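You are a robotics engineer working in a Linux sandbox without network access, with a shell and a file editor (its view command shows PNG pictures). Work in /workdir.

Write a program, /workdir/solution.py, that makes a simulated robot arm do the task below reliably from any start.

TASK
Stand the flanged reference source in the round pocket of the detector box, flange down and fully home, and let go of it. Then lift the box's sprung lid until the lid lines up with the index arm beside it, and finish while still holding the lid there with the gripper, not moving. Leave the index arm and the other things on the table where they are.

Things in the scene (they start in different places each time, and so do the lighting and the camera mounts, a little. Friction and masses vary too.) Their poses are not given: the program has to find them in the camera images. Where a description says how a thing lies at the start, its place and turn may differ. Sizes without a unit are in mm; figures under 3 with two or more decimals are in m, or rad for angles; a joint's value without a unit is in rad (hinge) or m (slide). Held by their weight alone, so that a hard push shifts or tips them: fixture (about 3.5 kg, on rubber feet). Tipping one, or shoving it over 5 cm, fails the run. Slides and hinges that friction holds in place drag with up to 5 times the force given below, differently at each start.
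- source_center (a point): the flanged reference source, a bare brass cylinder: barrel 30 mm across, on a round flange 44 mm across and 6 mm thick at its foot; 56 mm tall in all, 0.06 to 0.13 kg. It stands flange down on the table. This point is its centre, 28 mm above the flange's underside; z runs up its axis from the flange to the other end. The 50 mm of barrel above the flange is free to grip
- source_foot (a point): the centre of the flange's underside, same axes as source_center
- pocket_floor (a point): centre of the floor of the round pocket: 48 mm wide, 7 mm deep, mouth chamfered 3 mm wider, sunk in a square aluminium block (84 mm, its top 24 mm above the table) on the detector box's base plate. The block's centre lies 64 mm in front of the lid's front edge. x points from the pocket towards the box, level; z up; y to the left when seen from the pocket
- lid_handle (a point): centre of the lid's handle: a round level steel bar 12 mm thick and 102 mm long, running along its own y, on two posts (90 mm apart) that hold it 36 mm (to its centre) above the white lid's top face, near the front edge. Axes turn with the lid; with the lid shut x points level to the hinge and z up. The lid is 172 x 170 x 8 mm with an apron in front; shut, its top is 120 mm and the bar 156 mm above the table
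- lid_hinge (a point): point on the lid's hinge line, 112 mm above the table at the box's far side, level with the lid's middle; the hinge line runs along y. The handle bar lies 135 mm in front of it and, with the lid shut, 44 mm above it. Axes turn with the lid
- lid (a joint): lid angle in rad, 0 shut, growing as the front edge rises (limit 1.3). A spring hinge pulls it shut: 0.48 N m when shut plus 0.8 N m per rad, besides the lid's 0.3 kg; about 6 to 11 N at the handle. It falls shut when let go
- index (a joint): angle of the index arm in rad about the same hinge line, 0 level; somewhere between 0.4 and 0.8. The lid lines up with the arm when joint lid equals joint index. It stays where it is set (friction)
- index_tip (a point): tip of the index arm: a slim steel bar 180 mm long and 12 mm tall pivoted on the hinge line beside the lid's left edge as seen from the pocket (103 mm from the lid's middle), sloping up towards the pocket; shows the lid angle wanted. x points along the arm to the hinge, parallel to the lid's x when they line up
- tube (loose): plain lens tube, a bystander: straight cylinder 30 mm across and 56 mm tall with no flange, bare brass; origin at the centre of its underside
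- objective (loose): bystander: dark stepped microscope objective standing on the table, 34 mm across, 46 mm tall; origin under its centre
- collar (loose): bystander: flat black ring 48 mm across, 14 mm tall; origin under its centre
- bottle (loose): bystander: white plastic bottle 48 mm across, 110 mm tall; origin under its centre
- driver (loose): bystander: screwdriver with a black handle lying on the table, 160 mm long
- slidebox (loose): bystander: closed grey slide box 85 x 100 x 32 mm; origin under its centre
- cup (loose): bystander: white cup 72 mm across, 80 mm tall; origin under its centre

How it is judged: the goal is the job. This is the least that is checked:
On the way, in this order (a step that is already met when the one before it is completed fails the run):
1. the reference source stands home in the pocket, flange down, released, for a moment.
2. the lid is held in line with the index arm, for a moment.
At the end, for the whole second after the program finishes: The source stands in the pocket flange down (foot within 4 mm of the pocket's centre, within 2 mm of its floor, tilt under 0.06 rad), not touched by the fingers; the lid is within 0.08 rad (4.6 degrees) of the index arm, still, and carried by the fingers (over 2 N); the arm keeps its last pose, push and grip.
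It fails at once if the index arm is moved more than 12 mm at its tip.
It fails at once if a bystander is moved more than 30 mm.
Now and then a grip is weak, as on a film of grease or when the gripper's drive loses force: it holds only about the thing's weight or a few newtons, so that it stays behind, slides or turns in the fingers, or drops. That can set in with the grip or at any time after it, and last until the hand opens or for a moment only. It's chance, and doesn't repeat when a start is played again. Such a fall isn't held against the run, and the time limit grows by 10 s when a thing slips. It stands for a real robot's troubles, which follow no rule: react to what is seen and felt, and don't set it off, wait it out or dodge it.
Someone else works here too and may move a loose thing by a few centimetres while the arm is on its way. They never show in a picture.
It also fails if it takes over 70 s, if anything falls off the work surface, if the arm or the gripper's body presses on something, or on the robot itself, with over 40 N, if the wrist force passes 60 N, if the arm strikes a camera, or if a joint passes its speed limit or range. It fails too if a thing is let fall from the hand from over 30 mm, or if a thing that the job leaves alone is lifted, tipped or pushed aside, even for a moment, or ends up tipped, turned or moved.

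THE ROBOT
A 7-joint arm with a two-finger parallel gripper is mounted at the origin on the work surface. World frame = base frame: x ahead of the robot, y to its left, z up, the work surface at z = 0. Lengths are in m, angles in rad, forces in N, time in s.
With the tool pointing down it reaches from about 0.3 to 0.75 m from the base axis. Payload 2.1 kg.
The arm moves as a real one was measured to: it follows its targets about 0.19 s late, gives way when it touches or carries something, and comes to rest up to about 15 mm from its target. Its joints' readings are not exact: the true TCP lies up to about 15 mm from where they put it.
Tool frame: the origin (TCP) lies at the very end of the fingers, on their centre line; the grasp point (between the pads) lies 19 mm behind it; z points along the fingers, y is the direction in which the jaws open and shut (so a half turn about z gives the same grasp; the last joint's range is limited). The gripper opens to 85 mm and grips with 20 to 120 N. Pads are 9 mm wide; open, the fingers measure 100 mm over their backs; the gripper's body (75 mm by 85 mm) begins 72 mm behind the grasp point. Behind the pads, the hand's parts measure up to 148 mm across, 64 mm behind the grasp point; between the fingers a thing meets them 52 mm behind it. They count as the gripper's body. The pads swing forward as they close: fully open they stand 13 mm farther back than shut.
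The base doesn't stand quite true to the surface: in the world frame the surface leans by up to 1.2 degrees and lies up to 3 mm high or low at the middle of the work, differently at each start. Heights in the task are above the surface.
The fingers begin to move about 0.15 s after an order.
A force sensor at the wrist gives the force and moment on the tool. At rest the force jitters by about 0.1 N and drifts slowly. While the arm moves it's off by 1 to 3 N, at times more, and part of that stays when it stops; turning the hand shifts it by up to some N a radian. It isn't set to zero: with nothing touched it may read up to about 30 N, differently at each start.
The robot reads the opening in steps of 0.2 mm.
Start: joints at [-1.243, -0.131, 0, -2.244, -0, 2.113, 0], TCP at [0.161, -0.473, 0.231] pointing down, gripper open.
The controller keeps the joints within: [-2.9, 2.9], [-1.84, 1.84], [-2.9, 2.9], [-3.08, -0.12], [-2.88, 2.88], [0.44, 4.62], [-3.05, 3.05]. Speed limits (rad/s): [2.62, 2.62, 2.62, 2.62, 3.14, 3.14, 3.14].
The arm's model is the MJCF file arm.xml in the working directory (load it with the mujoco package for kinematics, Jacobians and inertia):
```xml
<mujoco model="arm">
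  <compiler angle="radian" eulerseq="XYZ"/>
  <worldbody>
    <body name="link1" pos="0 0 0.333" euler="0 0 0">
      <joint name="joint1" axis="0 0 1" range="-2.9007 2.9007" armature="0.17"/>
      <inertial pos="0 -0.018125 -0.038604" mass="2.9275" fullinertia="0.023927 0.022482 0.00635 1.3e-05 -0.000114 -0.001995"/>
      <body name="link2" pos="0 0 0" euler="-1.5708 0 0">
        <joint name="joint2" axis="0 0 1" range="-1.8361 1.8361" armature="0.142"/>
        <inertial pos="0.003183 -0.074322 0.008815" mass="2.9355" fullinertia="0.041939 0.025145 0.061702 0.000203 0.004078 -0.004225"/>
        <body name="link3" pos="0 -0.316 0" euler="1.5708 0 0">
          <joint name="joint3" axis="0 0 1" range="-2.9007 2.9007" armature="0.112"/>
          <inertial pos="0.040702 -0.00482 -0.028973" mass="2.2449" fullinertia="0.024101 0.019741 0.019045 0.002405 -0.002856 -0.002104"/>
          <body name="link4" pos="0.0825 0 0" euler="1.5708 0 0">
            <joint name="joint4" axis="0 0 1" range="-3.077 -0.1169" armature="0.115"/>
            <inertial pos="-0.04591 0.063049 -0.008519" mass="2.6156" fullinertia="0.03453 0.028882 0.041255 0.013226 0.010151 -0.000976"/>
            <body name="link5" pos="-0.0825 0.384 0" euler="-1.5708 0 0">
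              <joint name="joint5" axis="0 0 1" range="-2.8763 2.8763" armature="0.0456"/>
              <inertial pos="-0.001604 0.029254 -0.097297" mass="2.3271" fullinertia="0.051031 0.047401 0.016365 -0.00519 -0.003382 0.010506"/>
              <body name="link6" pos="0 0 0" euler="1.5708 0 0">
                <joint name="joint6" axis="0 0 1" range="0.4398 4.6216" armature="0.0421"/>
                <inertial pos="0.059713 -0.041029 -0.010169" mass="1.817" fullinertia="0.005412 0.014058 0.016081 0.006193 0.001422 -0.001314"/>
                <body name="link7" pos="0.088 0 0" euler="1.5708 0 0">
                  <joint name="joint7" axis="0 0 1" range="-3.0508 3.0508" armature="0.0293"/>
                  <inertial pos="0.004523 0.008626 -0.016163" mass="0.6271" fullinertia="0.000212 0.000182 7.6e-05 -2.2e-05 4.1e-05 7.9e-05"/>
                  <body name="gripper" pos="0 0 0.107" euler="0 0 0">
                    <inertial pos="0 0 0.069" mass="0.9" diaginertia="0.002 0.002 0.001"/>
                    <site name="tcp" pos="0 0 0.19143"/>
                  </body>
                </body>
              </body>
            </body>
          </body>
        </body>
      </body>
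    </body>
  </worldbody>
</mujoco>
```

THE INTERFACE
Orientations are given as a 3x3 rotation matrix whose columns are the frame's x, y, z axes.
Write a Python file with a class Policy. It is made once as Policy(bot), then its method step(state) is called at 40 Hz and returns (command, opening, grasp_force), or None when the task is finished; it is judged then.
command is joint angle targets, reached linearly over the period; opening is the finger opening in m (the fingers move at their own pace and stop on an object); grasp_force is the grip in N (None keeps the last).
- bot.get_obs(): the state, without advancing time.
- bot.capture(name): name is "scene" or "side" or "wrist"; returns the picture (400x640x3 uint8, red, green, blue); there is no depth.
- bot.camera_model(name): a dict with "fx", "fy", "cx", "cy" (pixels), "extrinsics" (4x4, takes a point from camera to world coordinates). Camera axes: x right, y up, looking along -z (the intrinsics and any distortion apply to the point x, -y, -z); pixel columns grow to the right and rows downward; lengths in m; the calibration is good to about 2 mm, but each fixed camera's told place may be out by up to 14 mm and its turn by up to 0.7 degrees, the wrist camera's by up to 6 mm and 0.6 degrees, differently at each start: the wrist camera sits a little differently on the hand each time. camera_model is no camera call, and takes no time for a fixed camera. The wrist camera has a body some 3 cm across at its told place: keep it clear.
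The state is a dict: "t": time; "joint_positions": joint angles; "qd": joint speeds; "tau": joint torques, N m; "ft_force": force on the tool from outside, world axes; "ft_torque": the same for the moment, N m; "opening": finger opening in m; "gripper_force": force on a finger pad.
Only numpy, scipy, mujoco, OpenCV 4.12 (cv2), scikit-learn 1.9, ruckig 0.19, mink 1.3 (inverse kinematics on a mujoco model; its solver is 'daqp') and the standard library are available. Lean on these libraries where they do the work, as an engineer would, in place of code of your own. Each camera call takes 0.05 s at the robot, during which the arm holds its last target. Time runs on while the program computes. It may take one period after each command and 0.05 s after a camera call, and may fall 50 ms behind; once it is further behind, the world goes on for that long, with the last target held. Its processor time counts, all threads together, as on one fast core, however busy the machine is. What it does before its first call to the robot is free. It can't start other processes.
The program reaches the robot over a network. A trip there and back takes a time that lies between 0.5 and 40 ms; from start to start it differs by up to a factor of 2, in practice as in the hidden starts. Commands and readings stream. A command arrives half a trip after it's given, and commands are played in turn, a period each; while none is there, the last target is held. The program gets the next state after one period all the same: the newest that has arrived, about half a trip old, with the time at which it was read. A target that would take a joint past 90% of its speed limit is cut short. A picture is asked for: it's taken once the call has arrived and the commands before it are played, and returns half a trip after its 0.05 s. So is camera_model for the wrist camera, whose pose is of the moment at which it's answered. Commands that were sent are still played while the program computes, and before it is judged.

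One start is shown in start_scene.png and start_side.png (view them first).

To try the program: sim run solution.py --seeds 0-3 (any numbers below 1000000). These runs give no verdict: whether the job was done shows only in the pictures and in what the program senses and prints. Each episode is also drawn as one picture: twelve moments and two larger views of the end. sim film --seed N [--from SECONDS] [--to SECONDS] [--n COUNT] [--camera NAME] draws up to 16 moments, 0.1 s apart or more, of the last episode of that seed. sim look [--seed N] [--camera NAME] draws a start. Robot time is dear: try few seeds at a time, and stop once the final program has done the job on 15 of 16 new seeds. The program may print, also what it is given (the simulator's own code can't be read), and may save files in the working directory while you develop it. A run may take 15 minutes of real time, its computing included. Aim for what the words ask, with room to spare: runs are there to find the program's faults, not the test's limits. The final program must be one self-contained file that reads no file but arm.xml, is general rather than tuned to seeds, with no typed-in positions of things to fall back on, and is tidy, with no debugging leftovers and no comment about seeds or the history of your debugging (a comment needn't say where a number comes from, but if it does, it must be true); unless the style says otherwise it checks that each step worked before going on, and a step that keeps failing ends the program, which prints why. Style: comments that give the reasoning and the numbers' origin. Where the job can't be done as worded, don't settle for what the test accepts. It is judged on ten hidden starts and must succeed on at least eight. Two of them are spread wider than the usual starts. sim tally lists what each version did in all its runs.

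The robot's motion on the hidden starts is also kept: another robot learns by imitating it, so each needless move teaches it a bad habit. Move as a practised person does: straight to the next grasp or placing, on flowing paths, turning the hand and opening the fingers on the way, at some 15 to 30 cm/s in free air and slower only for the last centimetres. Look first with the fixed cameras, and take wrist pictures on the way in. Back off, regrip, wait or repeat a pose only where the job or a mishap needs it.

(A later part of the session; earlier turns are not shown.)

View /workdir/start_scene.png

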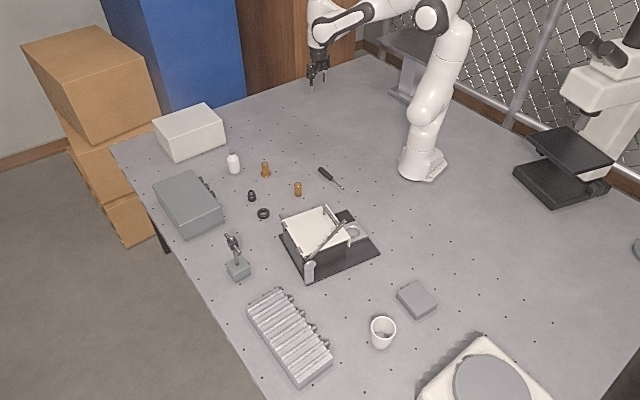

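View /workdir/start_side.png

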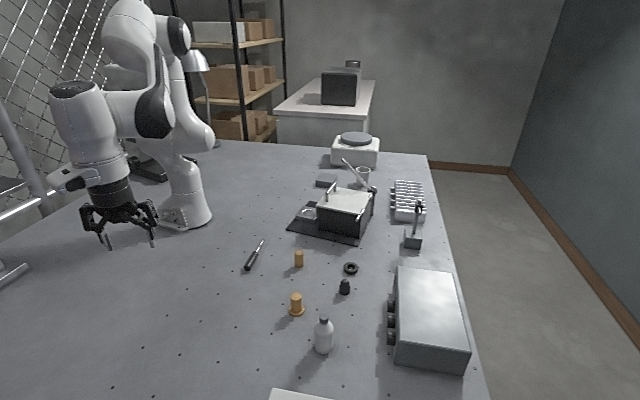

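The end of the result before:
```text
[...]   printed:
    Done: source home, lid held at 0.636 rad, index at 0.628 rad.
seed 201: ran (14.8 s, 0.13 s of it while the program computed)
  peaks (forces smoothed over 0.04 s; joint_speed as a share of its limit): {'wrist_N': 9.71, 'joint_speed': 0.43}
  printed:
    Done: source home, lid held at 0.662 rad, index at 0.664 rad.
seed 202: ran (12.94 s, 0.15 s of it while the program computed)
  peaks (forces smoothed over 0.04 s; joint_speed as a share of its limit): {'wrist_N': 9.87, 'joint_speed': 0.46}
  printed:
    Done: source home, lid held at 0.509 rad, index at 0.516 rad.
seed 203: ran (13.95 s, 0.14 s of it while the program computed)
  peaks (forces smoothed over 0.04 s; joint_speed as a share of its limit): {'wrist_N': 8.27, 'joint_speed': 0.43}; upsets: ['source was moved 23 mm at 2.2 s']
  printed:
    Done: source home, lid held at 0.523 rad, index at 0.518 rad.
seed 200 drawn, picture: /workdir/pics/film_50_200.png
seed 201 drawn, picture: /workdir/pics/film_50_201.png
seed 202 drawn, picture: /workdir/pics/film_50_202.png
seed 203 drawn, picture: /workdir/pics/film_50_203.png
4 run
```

```bash
cd /workdir && cat > ends.py <<'P'
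import sys,glob,os,cv2,numpy as np
r=[cv2.imread(max(glob.glob(f'pics/film_*_{s}.png'),key=os.path.getmtime))[675:] for s in sys.argv[1:]]
cv2.imwrite('m1.png',np.vstack([np.hstack([x[:,:600],cv2.resize(x[140:320,190:430],None,fx=2.5,fy=2.5,interpolation=cv2.INTER_CUBIC)]) for x in r]))
P
python ends.py 200 201 202 203
```

View /workdir/m1.png

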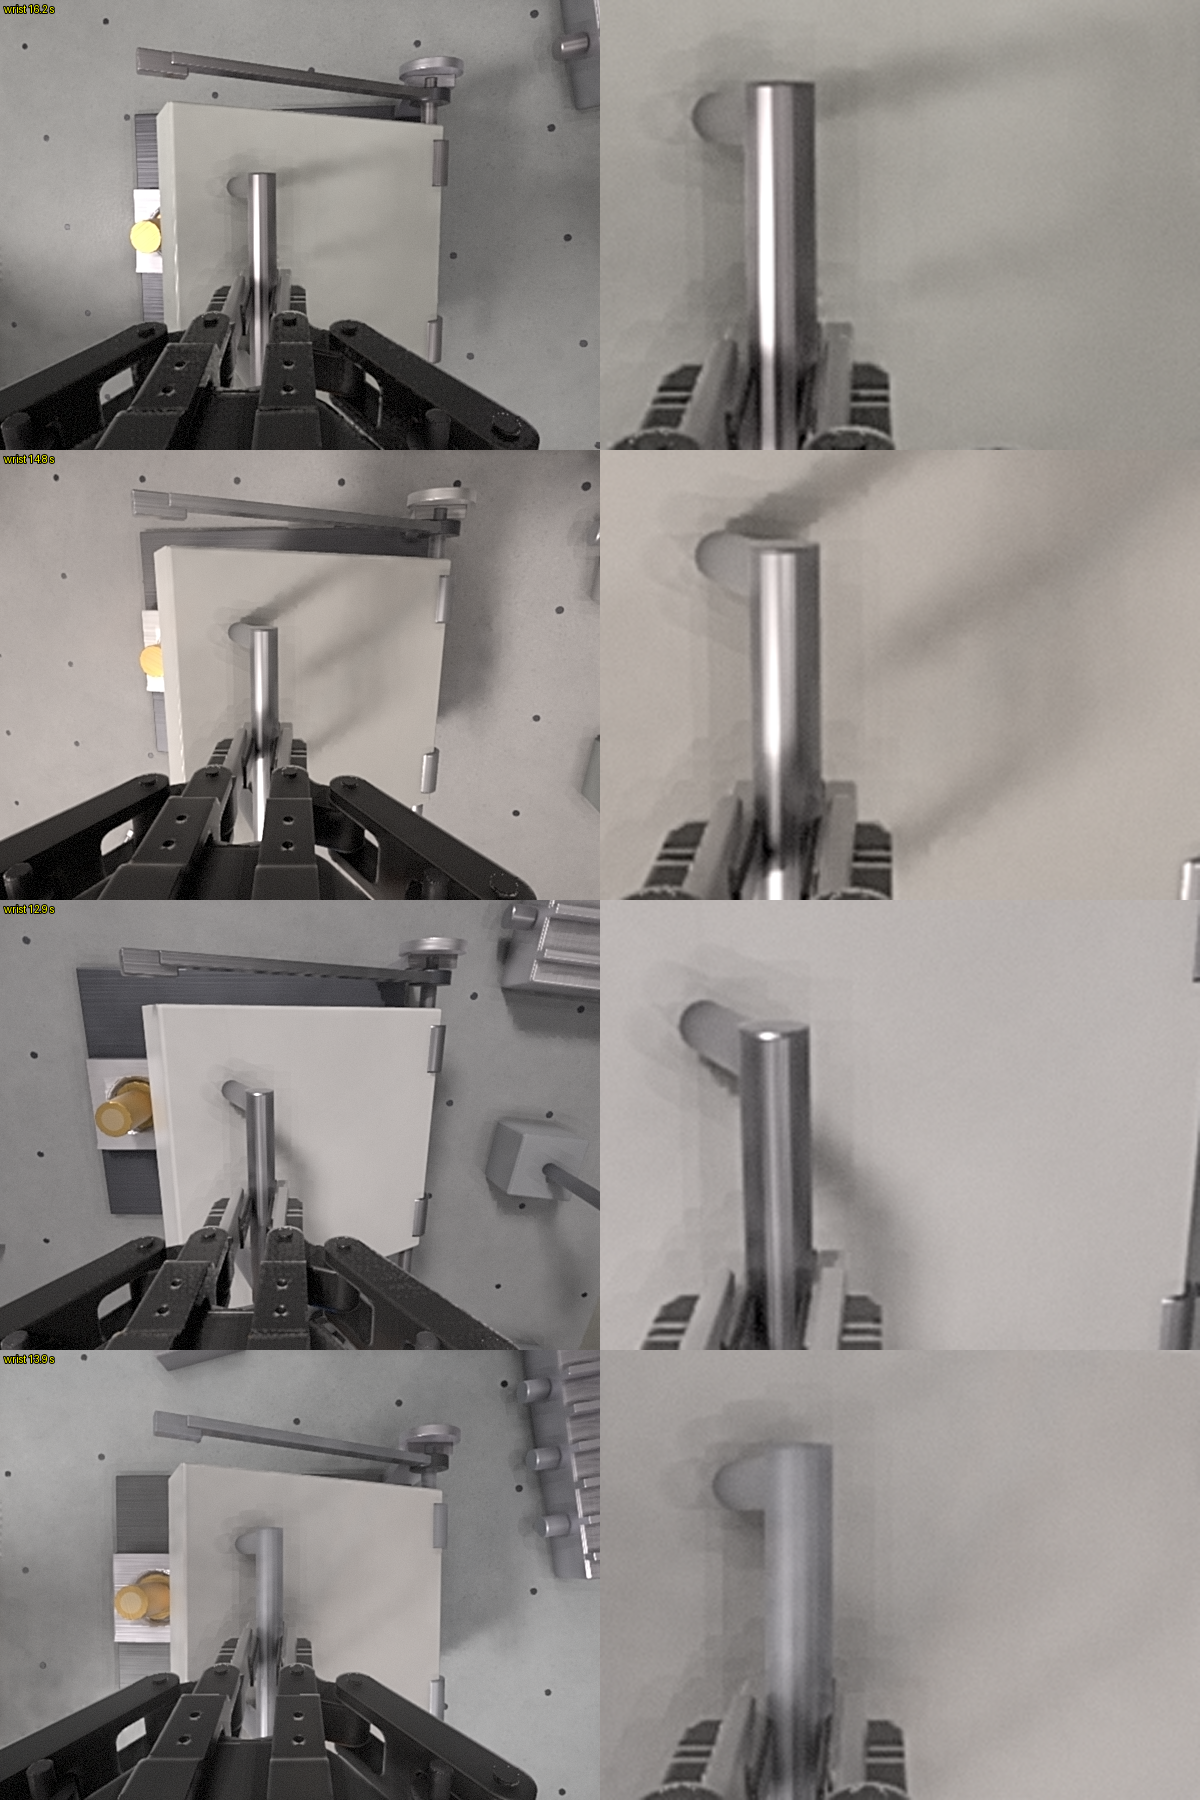

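```bash
cd /workdir && sed -i 's/190:430/790:1030/' ends.py && sim run solution.py --seeds 204-207 && python ends.py 204 205 206 207
```

View /workdir/m1.png

```text
seed 204: ran (13.96 s, 0.12 s of it while the program computed)
  peaks (forces smoothed over 0.04 s; joint_speed as a share of its limit): {'wrist_N': 7.81, 'joint_speed': 0.44}
  printed:
    Done: source home, lid held at 0.402 rad, index at 0.388 rad.
seed 205: ran (13.6 s, 0.12 s of it while the program computed)
  peaks (forces smoothed over 0.04 s; joint_speed as a share of its limit): {'wrist_N': 8.74, 'joint_speed': 0.43}; upsets: ['source was moved 21 mm at 1.4 s']
  printed:
    Done: source home, lid held at 0.583 rad, index at 0.558 rad.
seed 206: ran (15.57 s, 0.11 s of it while the program computed)
  peaks (forces smoothed over 0.04 s; joint_speed as a share of its limit): {'wrist_N': 10.07, 'joint_speed': 0.42}; upsets: ['source was moved 22 mm at 2.0 s']
  printed:
    Done: source home, lid held at 0.742 rad, index at 0.754 rad.
seed 207: ran (15.83 s, 0.12 s of it while the program computed)
  peaks (forces smoothed over 0.04 s; joint_speed as a share of its limit): {'wrist_N': 9.47, 'joint_speed': 0.43}; upsets: ['source was moved 16 mm at 1.2 s']
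  printed:
    Done: source home, lid held at 0.745 rad, index at 0.720 rad.
seed 204 drawn, picture: /workdir/pics/film_54_204.png
seed 205 drawn, picture: /workdir/pics/film_54_205.png
seed 206 drawn, picture: /workdir/pics/film_54_206.png
seed 207 drawn, picture: /workdir/pics/film_54_207.png
4 run
```

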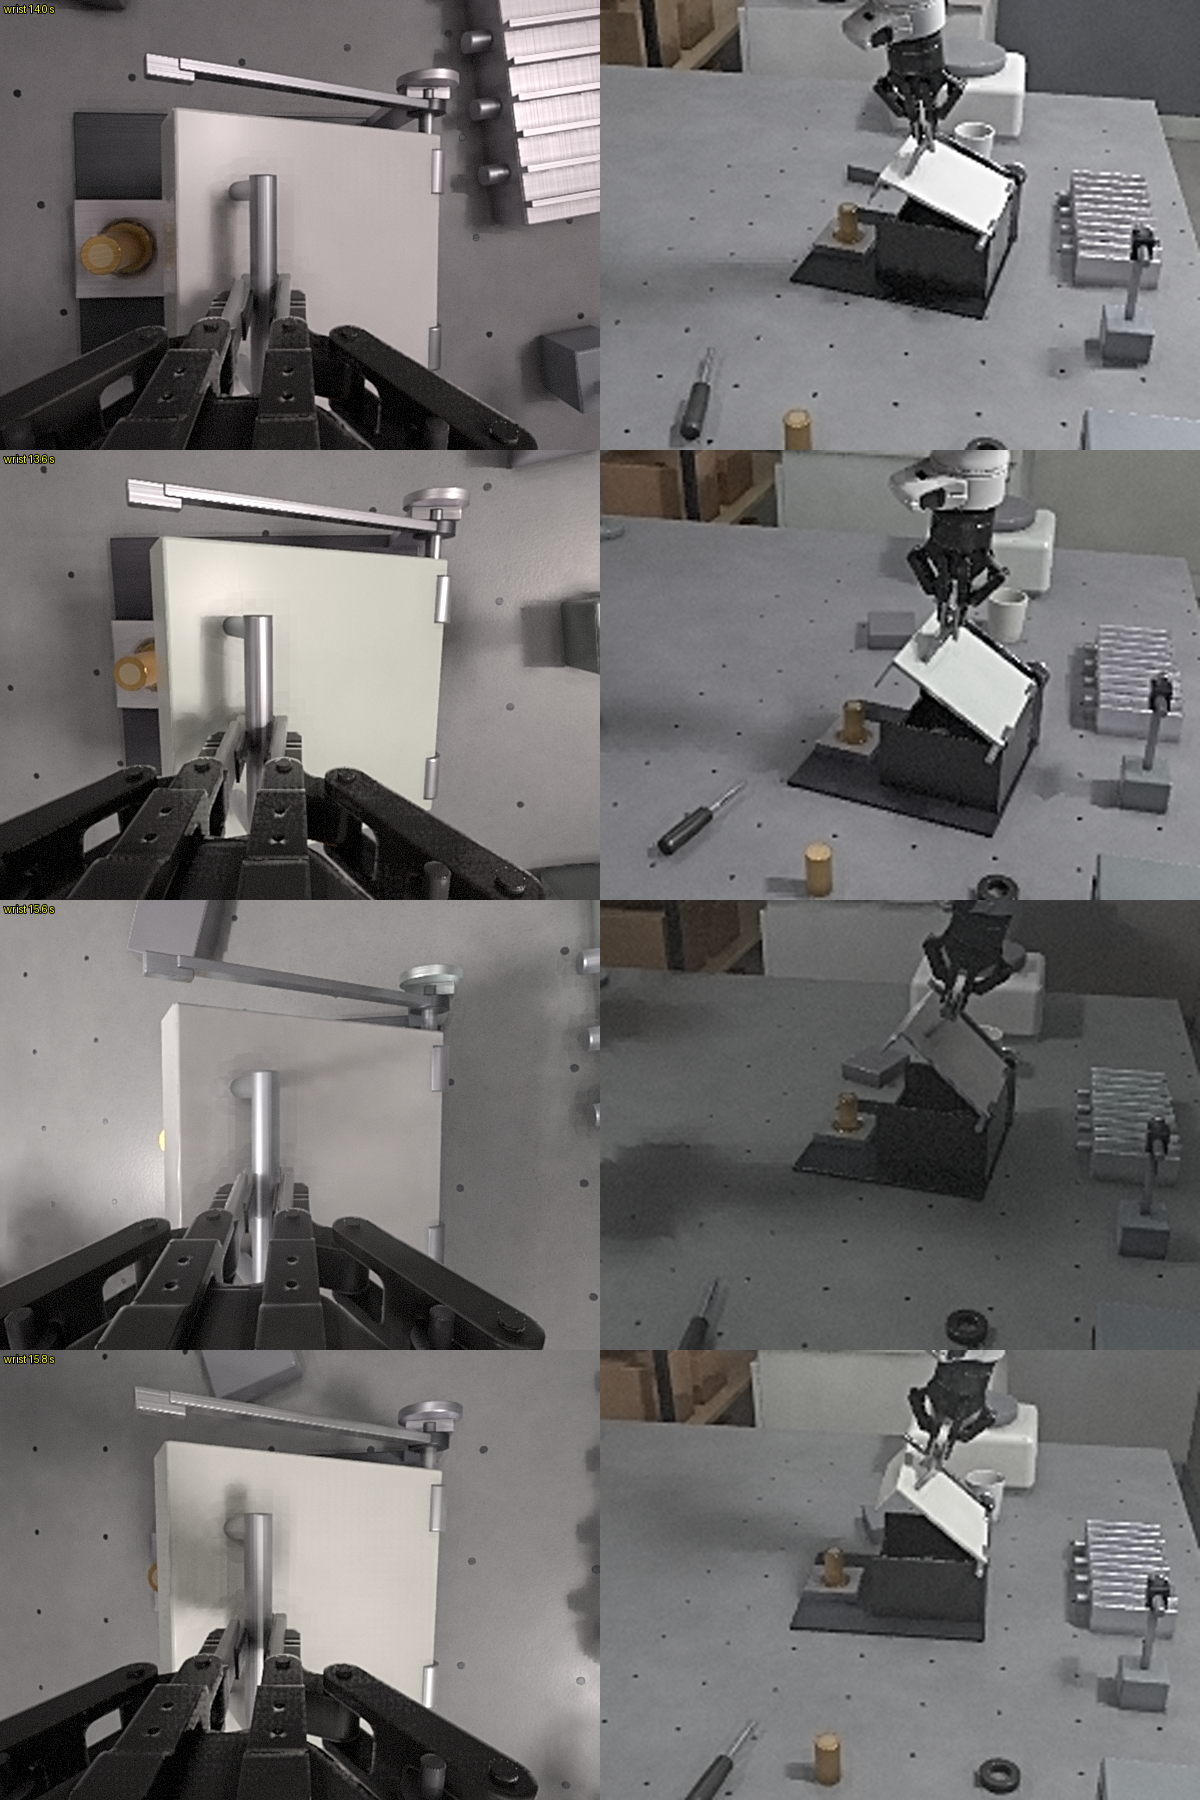

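```bash
cd /workdir && sim run solution.py --seeds 208-211 && python ends.py 208 209 210 211
```

View /workdir/m1.png

```text
seed 208: ran (13.05 s, 0.13 s of it while the program computed)
  peaks (forces smoothed over 0.04 s; joint_speed as a share of its limit): {'wrist_N': 9.81, 'joint_speed': 0.45}
  printed:
    Done: source home, lid held at 0.770 rad, index at 0.770 rad.
seed 209: ran (16.13 s, 0.14 s of it while the program computed)
  peaks (forces smoothed over 0.04 s; joint_speed as a share of its limit): {'wrist_N': 7.93, 'joint_speed': 0.43}
  printed:
    Done: source home, lid held at 0.440 rad, index at 0.444 rad.
seed 210: ran (13.58 s, 0.12 s of it while the program computed)
  peaks (forces smoothed over 0.04 s; joint_speed as a share of its limit): {'wrist_N': 9.15, 'joint_speed': 0.46}; upsets: ['source was moved 23 mm at 1.2 s']
  printed:
    Done: source home, lid held at 0.386 rad, index at 0.384 rad.
seed 211: ran (13.5 s, 0.13 s of it while the program computed)
  peaks (forces smoothed over 0.04 s; joint_speed as a share of its limit): {'wrist_N': 8.47, 'joint_speed': 0.44}; upsets: ['source was moved 22 mm at 2.1 s']
  printed:
    Done: source home, lid held at 0.530 rad, index at 0.526 rad.
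seed 208 drawn, picture: /workdir/pics/film_58_208.png
seed 209 drawn, picture: /workdir/pics/film_58_209.png
seed 210 drawn, picture: /workdir/pics/film_58_210.png
seed 211 drawn, picture: /workdir/pics/film_58_211.png
4 run
```

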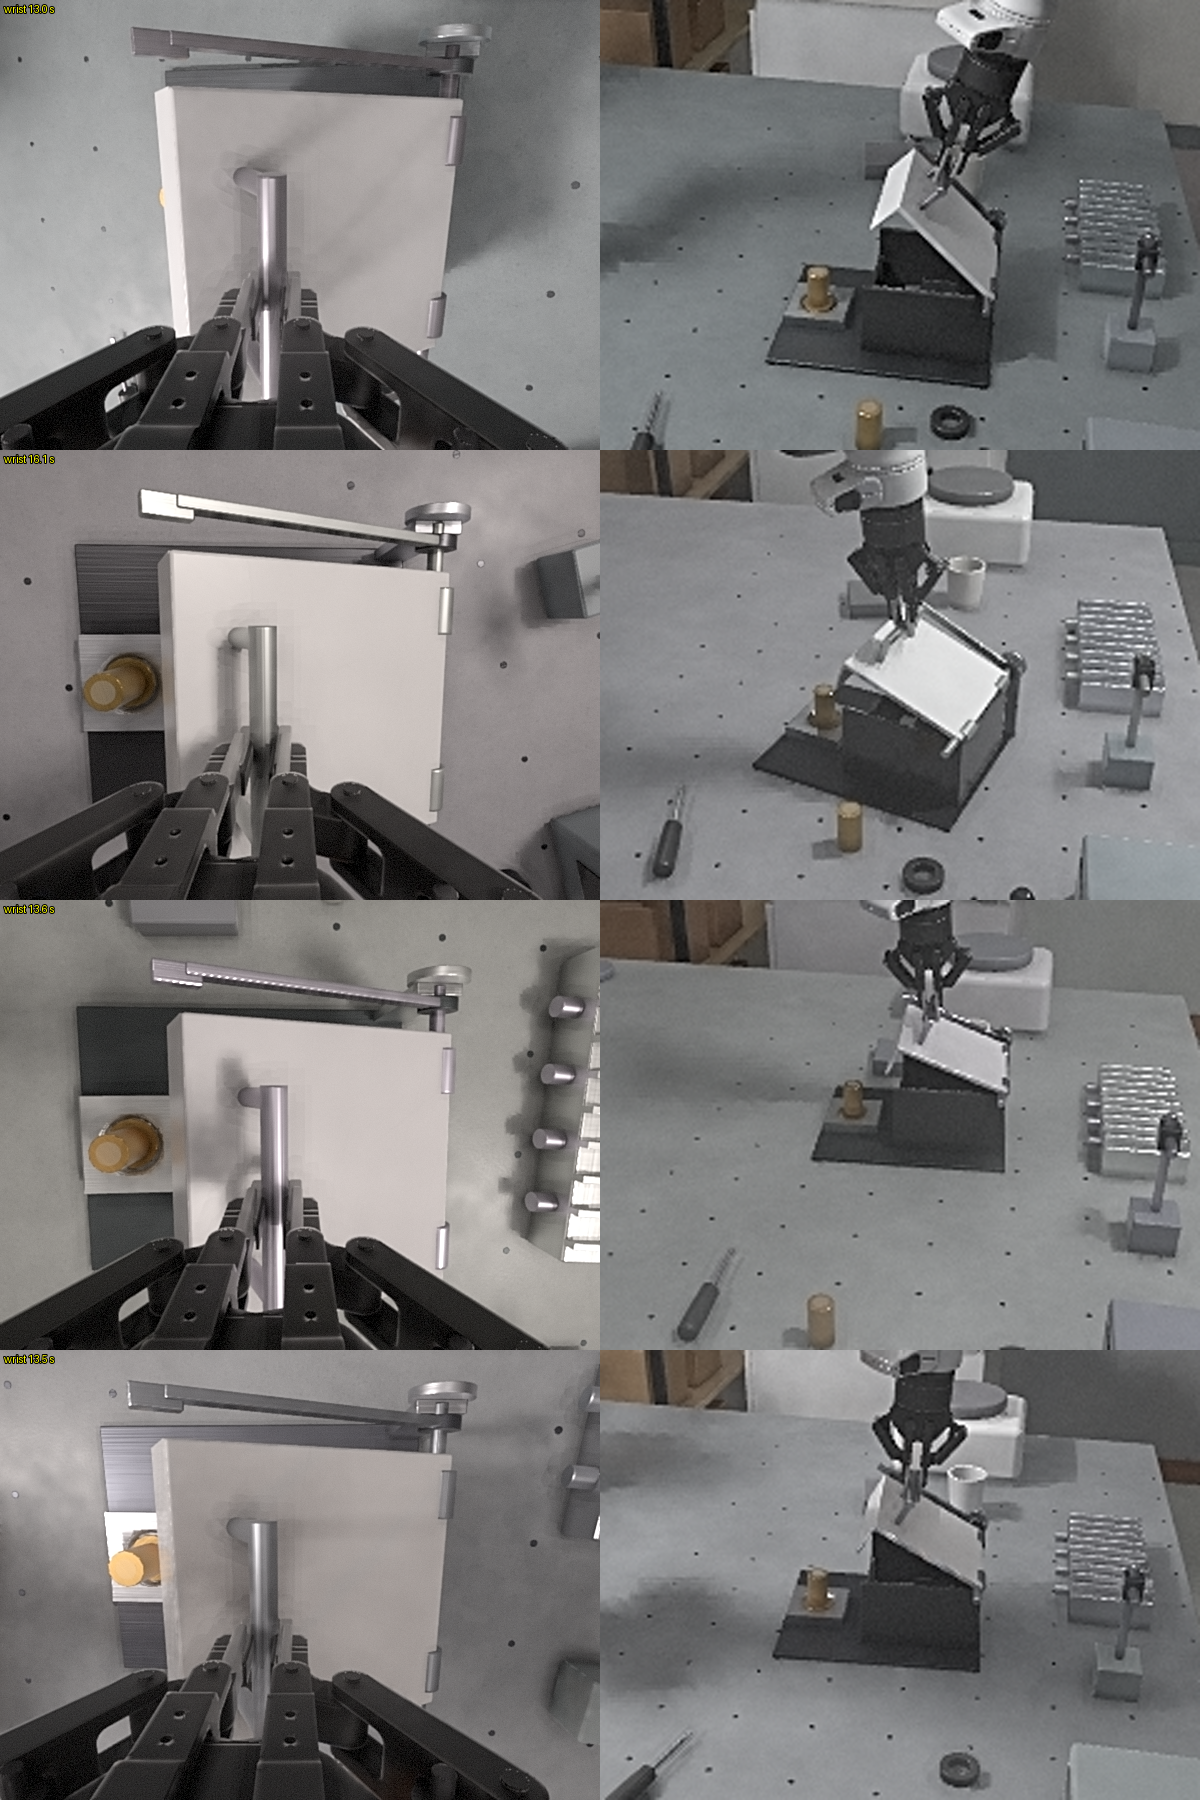

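```bash
cd /workdir && sim run solution.py --seeds 212-215 && python ends.py 212 213 214 215; sim tally | tail -3; md5sum solution.py
```

View /workdir/m1.png

```text
seed 212: ran (13.35 s, 0.12 s of it while the program computed)
  peaks (forces smoothed over 0.04 s; joint_speed as a share of its limit): {'wrist_N': 9.99, 'joint_speed': 0.4}
  printed:
    Done: source home, lid held at 0.452 rad, index at 0.460 rad.
seed 213: ran (12.73 s, 0.12 s of it while the program computed)
  peaks (forces smoothed over 0.04 s; joint_speed as a share of its limit): {'wrist_N': 9.83, 'joint_speed': 0.45}
  printed:
    Done: source home, lid held at 0.517 rad, index at 0.544 rad.
seed 214: ran (13.83 s, 0.12 s of it while the program computed)
  peaks (forces smoothed over 0.04 s; joint_speed as a share of its limit): {'wrist_N': 9.08, 'joint_speed': 0.42}; upsets: ['source was moved 24 mm at 1.5 s']
  printed:
    Done: source home, lid held at 0.565 rad, index at 0.576 rad.
seed 215: ran (13.35 s, 0.12 s of it while the program computed)
  peaks (forces smoothed over 0.04 s; joint_speed as a share of its limit): {'wrist_N': 8.93, 'joint_speed': 0.43}; upsets: ['source was moved 25 mm at 1.7 s']
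  printed:
    Done: source home, lid held at 0.605 rad, index at 0.600 rad.
seed 212 drawn, picture: /workdir/pics/film_62_212.png
seed 213 drawn, picture: /workdir/pics/film_62_213.png
seed 214 drawn, picture: /workdir/pics/film_62_214.png
seed 215 drawn, picture: /workdir/pics/film_62_215.png
4 run
version 12, dev.py: 1 runs, on seeds 15; peak wrist force 9 N, highest fall 2 mm, largest shift of a thing to be left alone 0 mm
version 13, dev.py: 4 runs, on seeds 100-103; peak wrist force 11 N, highest fall 1 mm, largest shift of a thing to be left alone 0 mm
version 14, solution.py as it stands: 16 runs, on seeds 200-215; peak wrist force 10 N, highest fall 1 mm, largest shift of a thing to be left alone 0 mm
ba0315e6a3d488e1602b44698e49a3ed  solution.py
```

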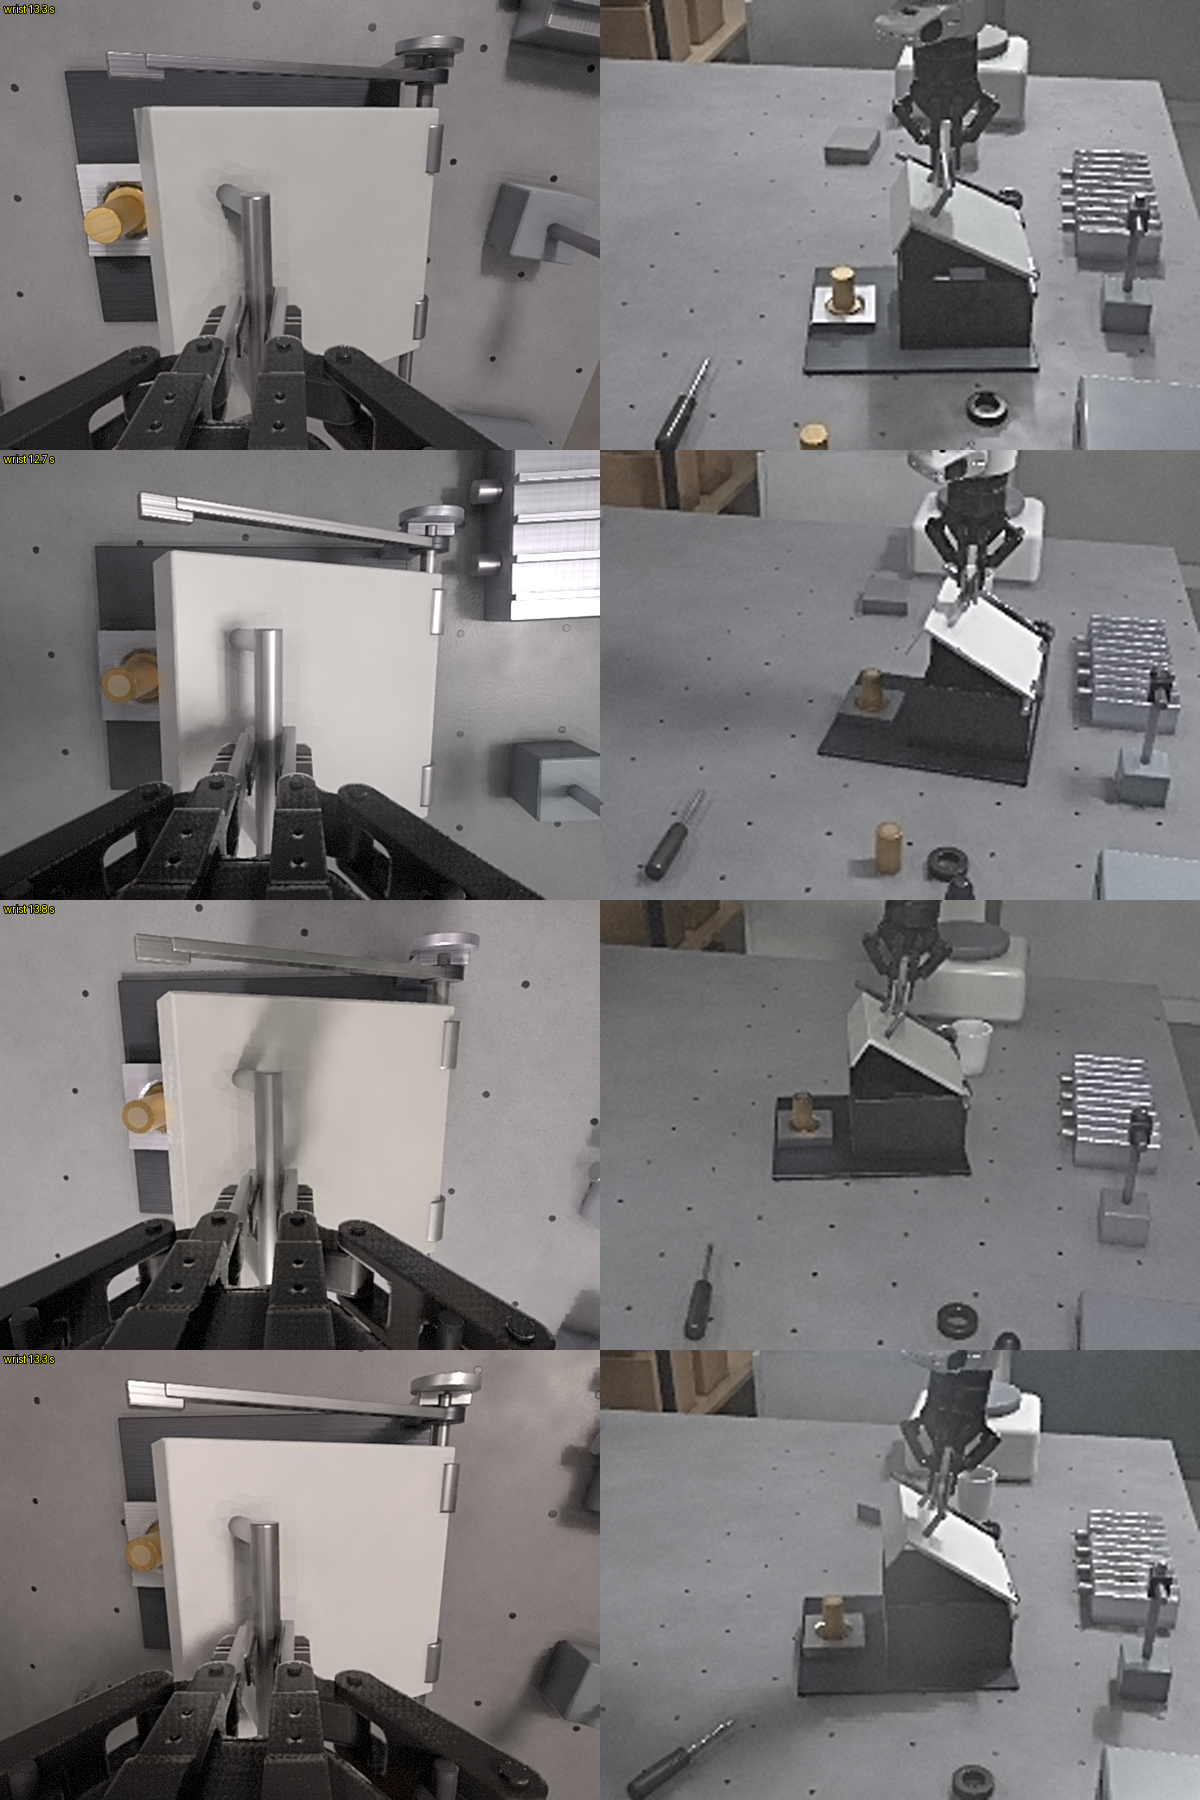

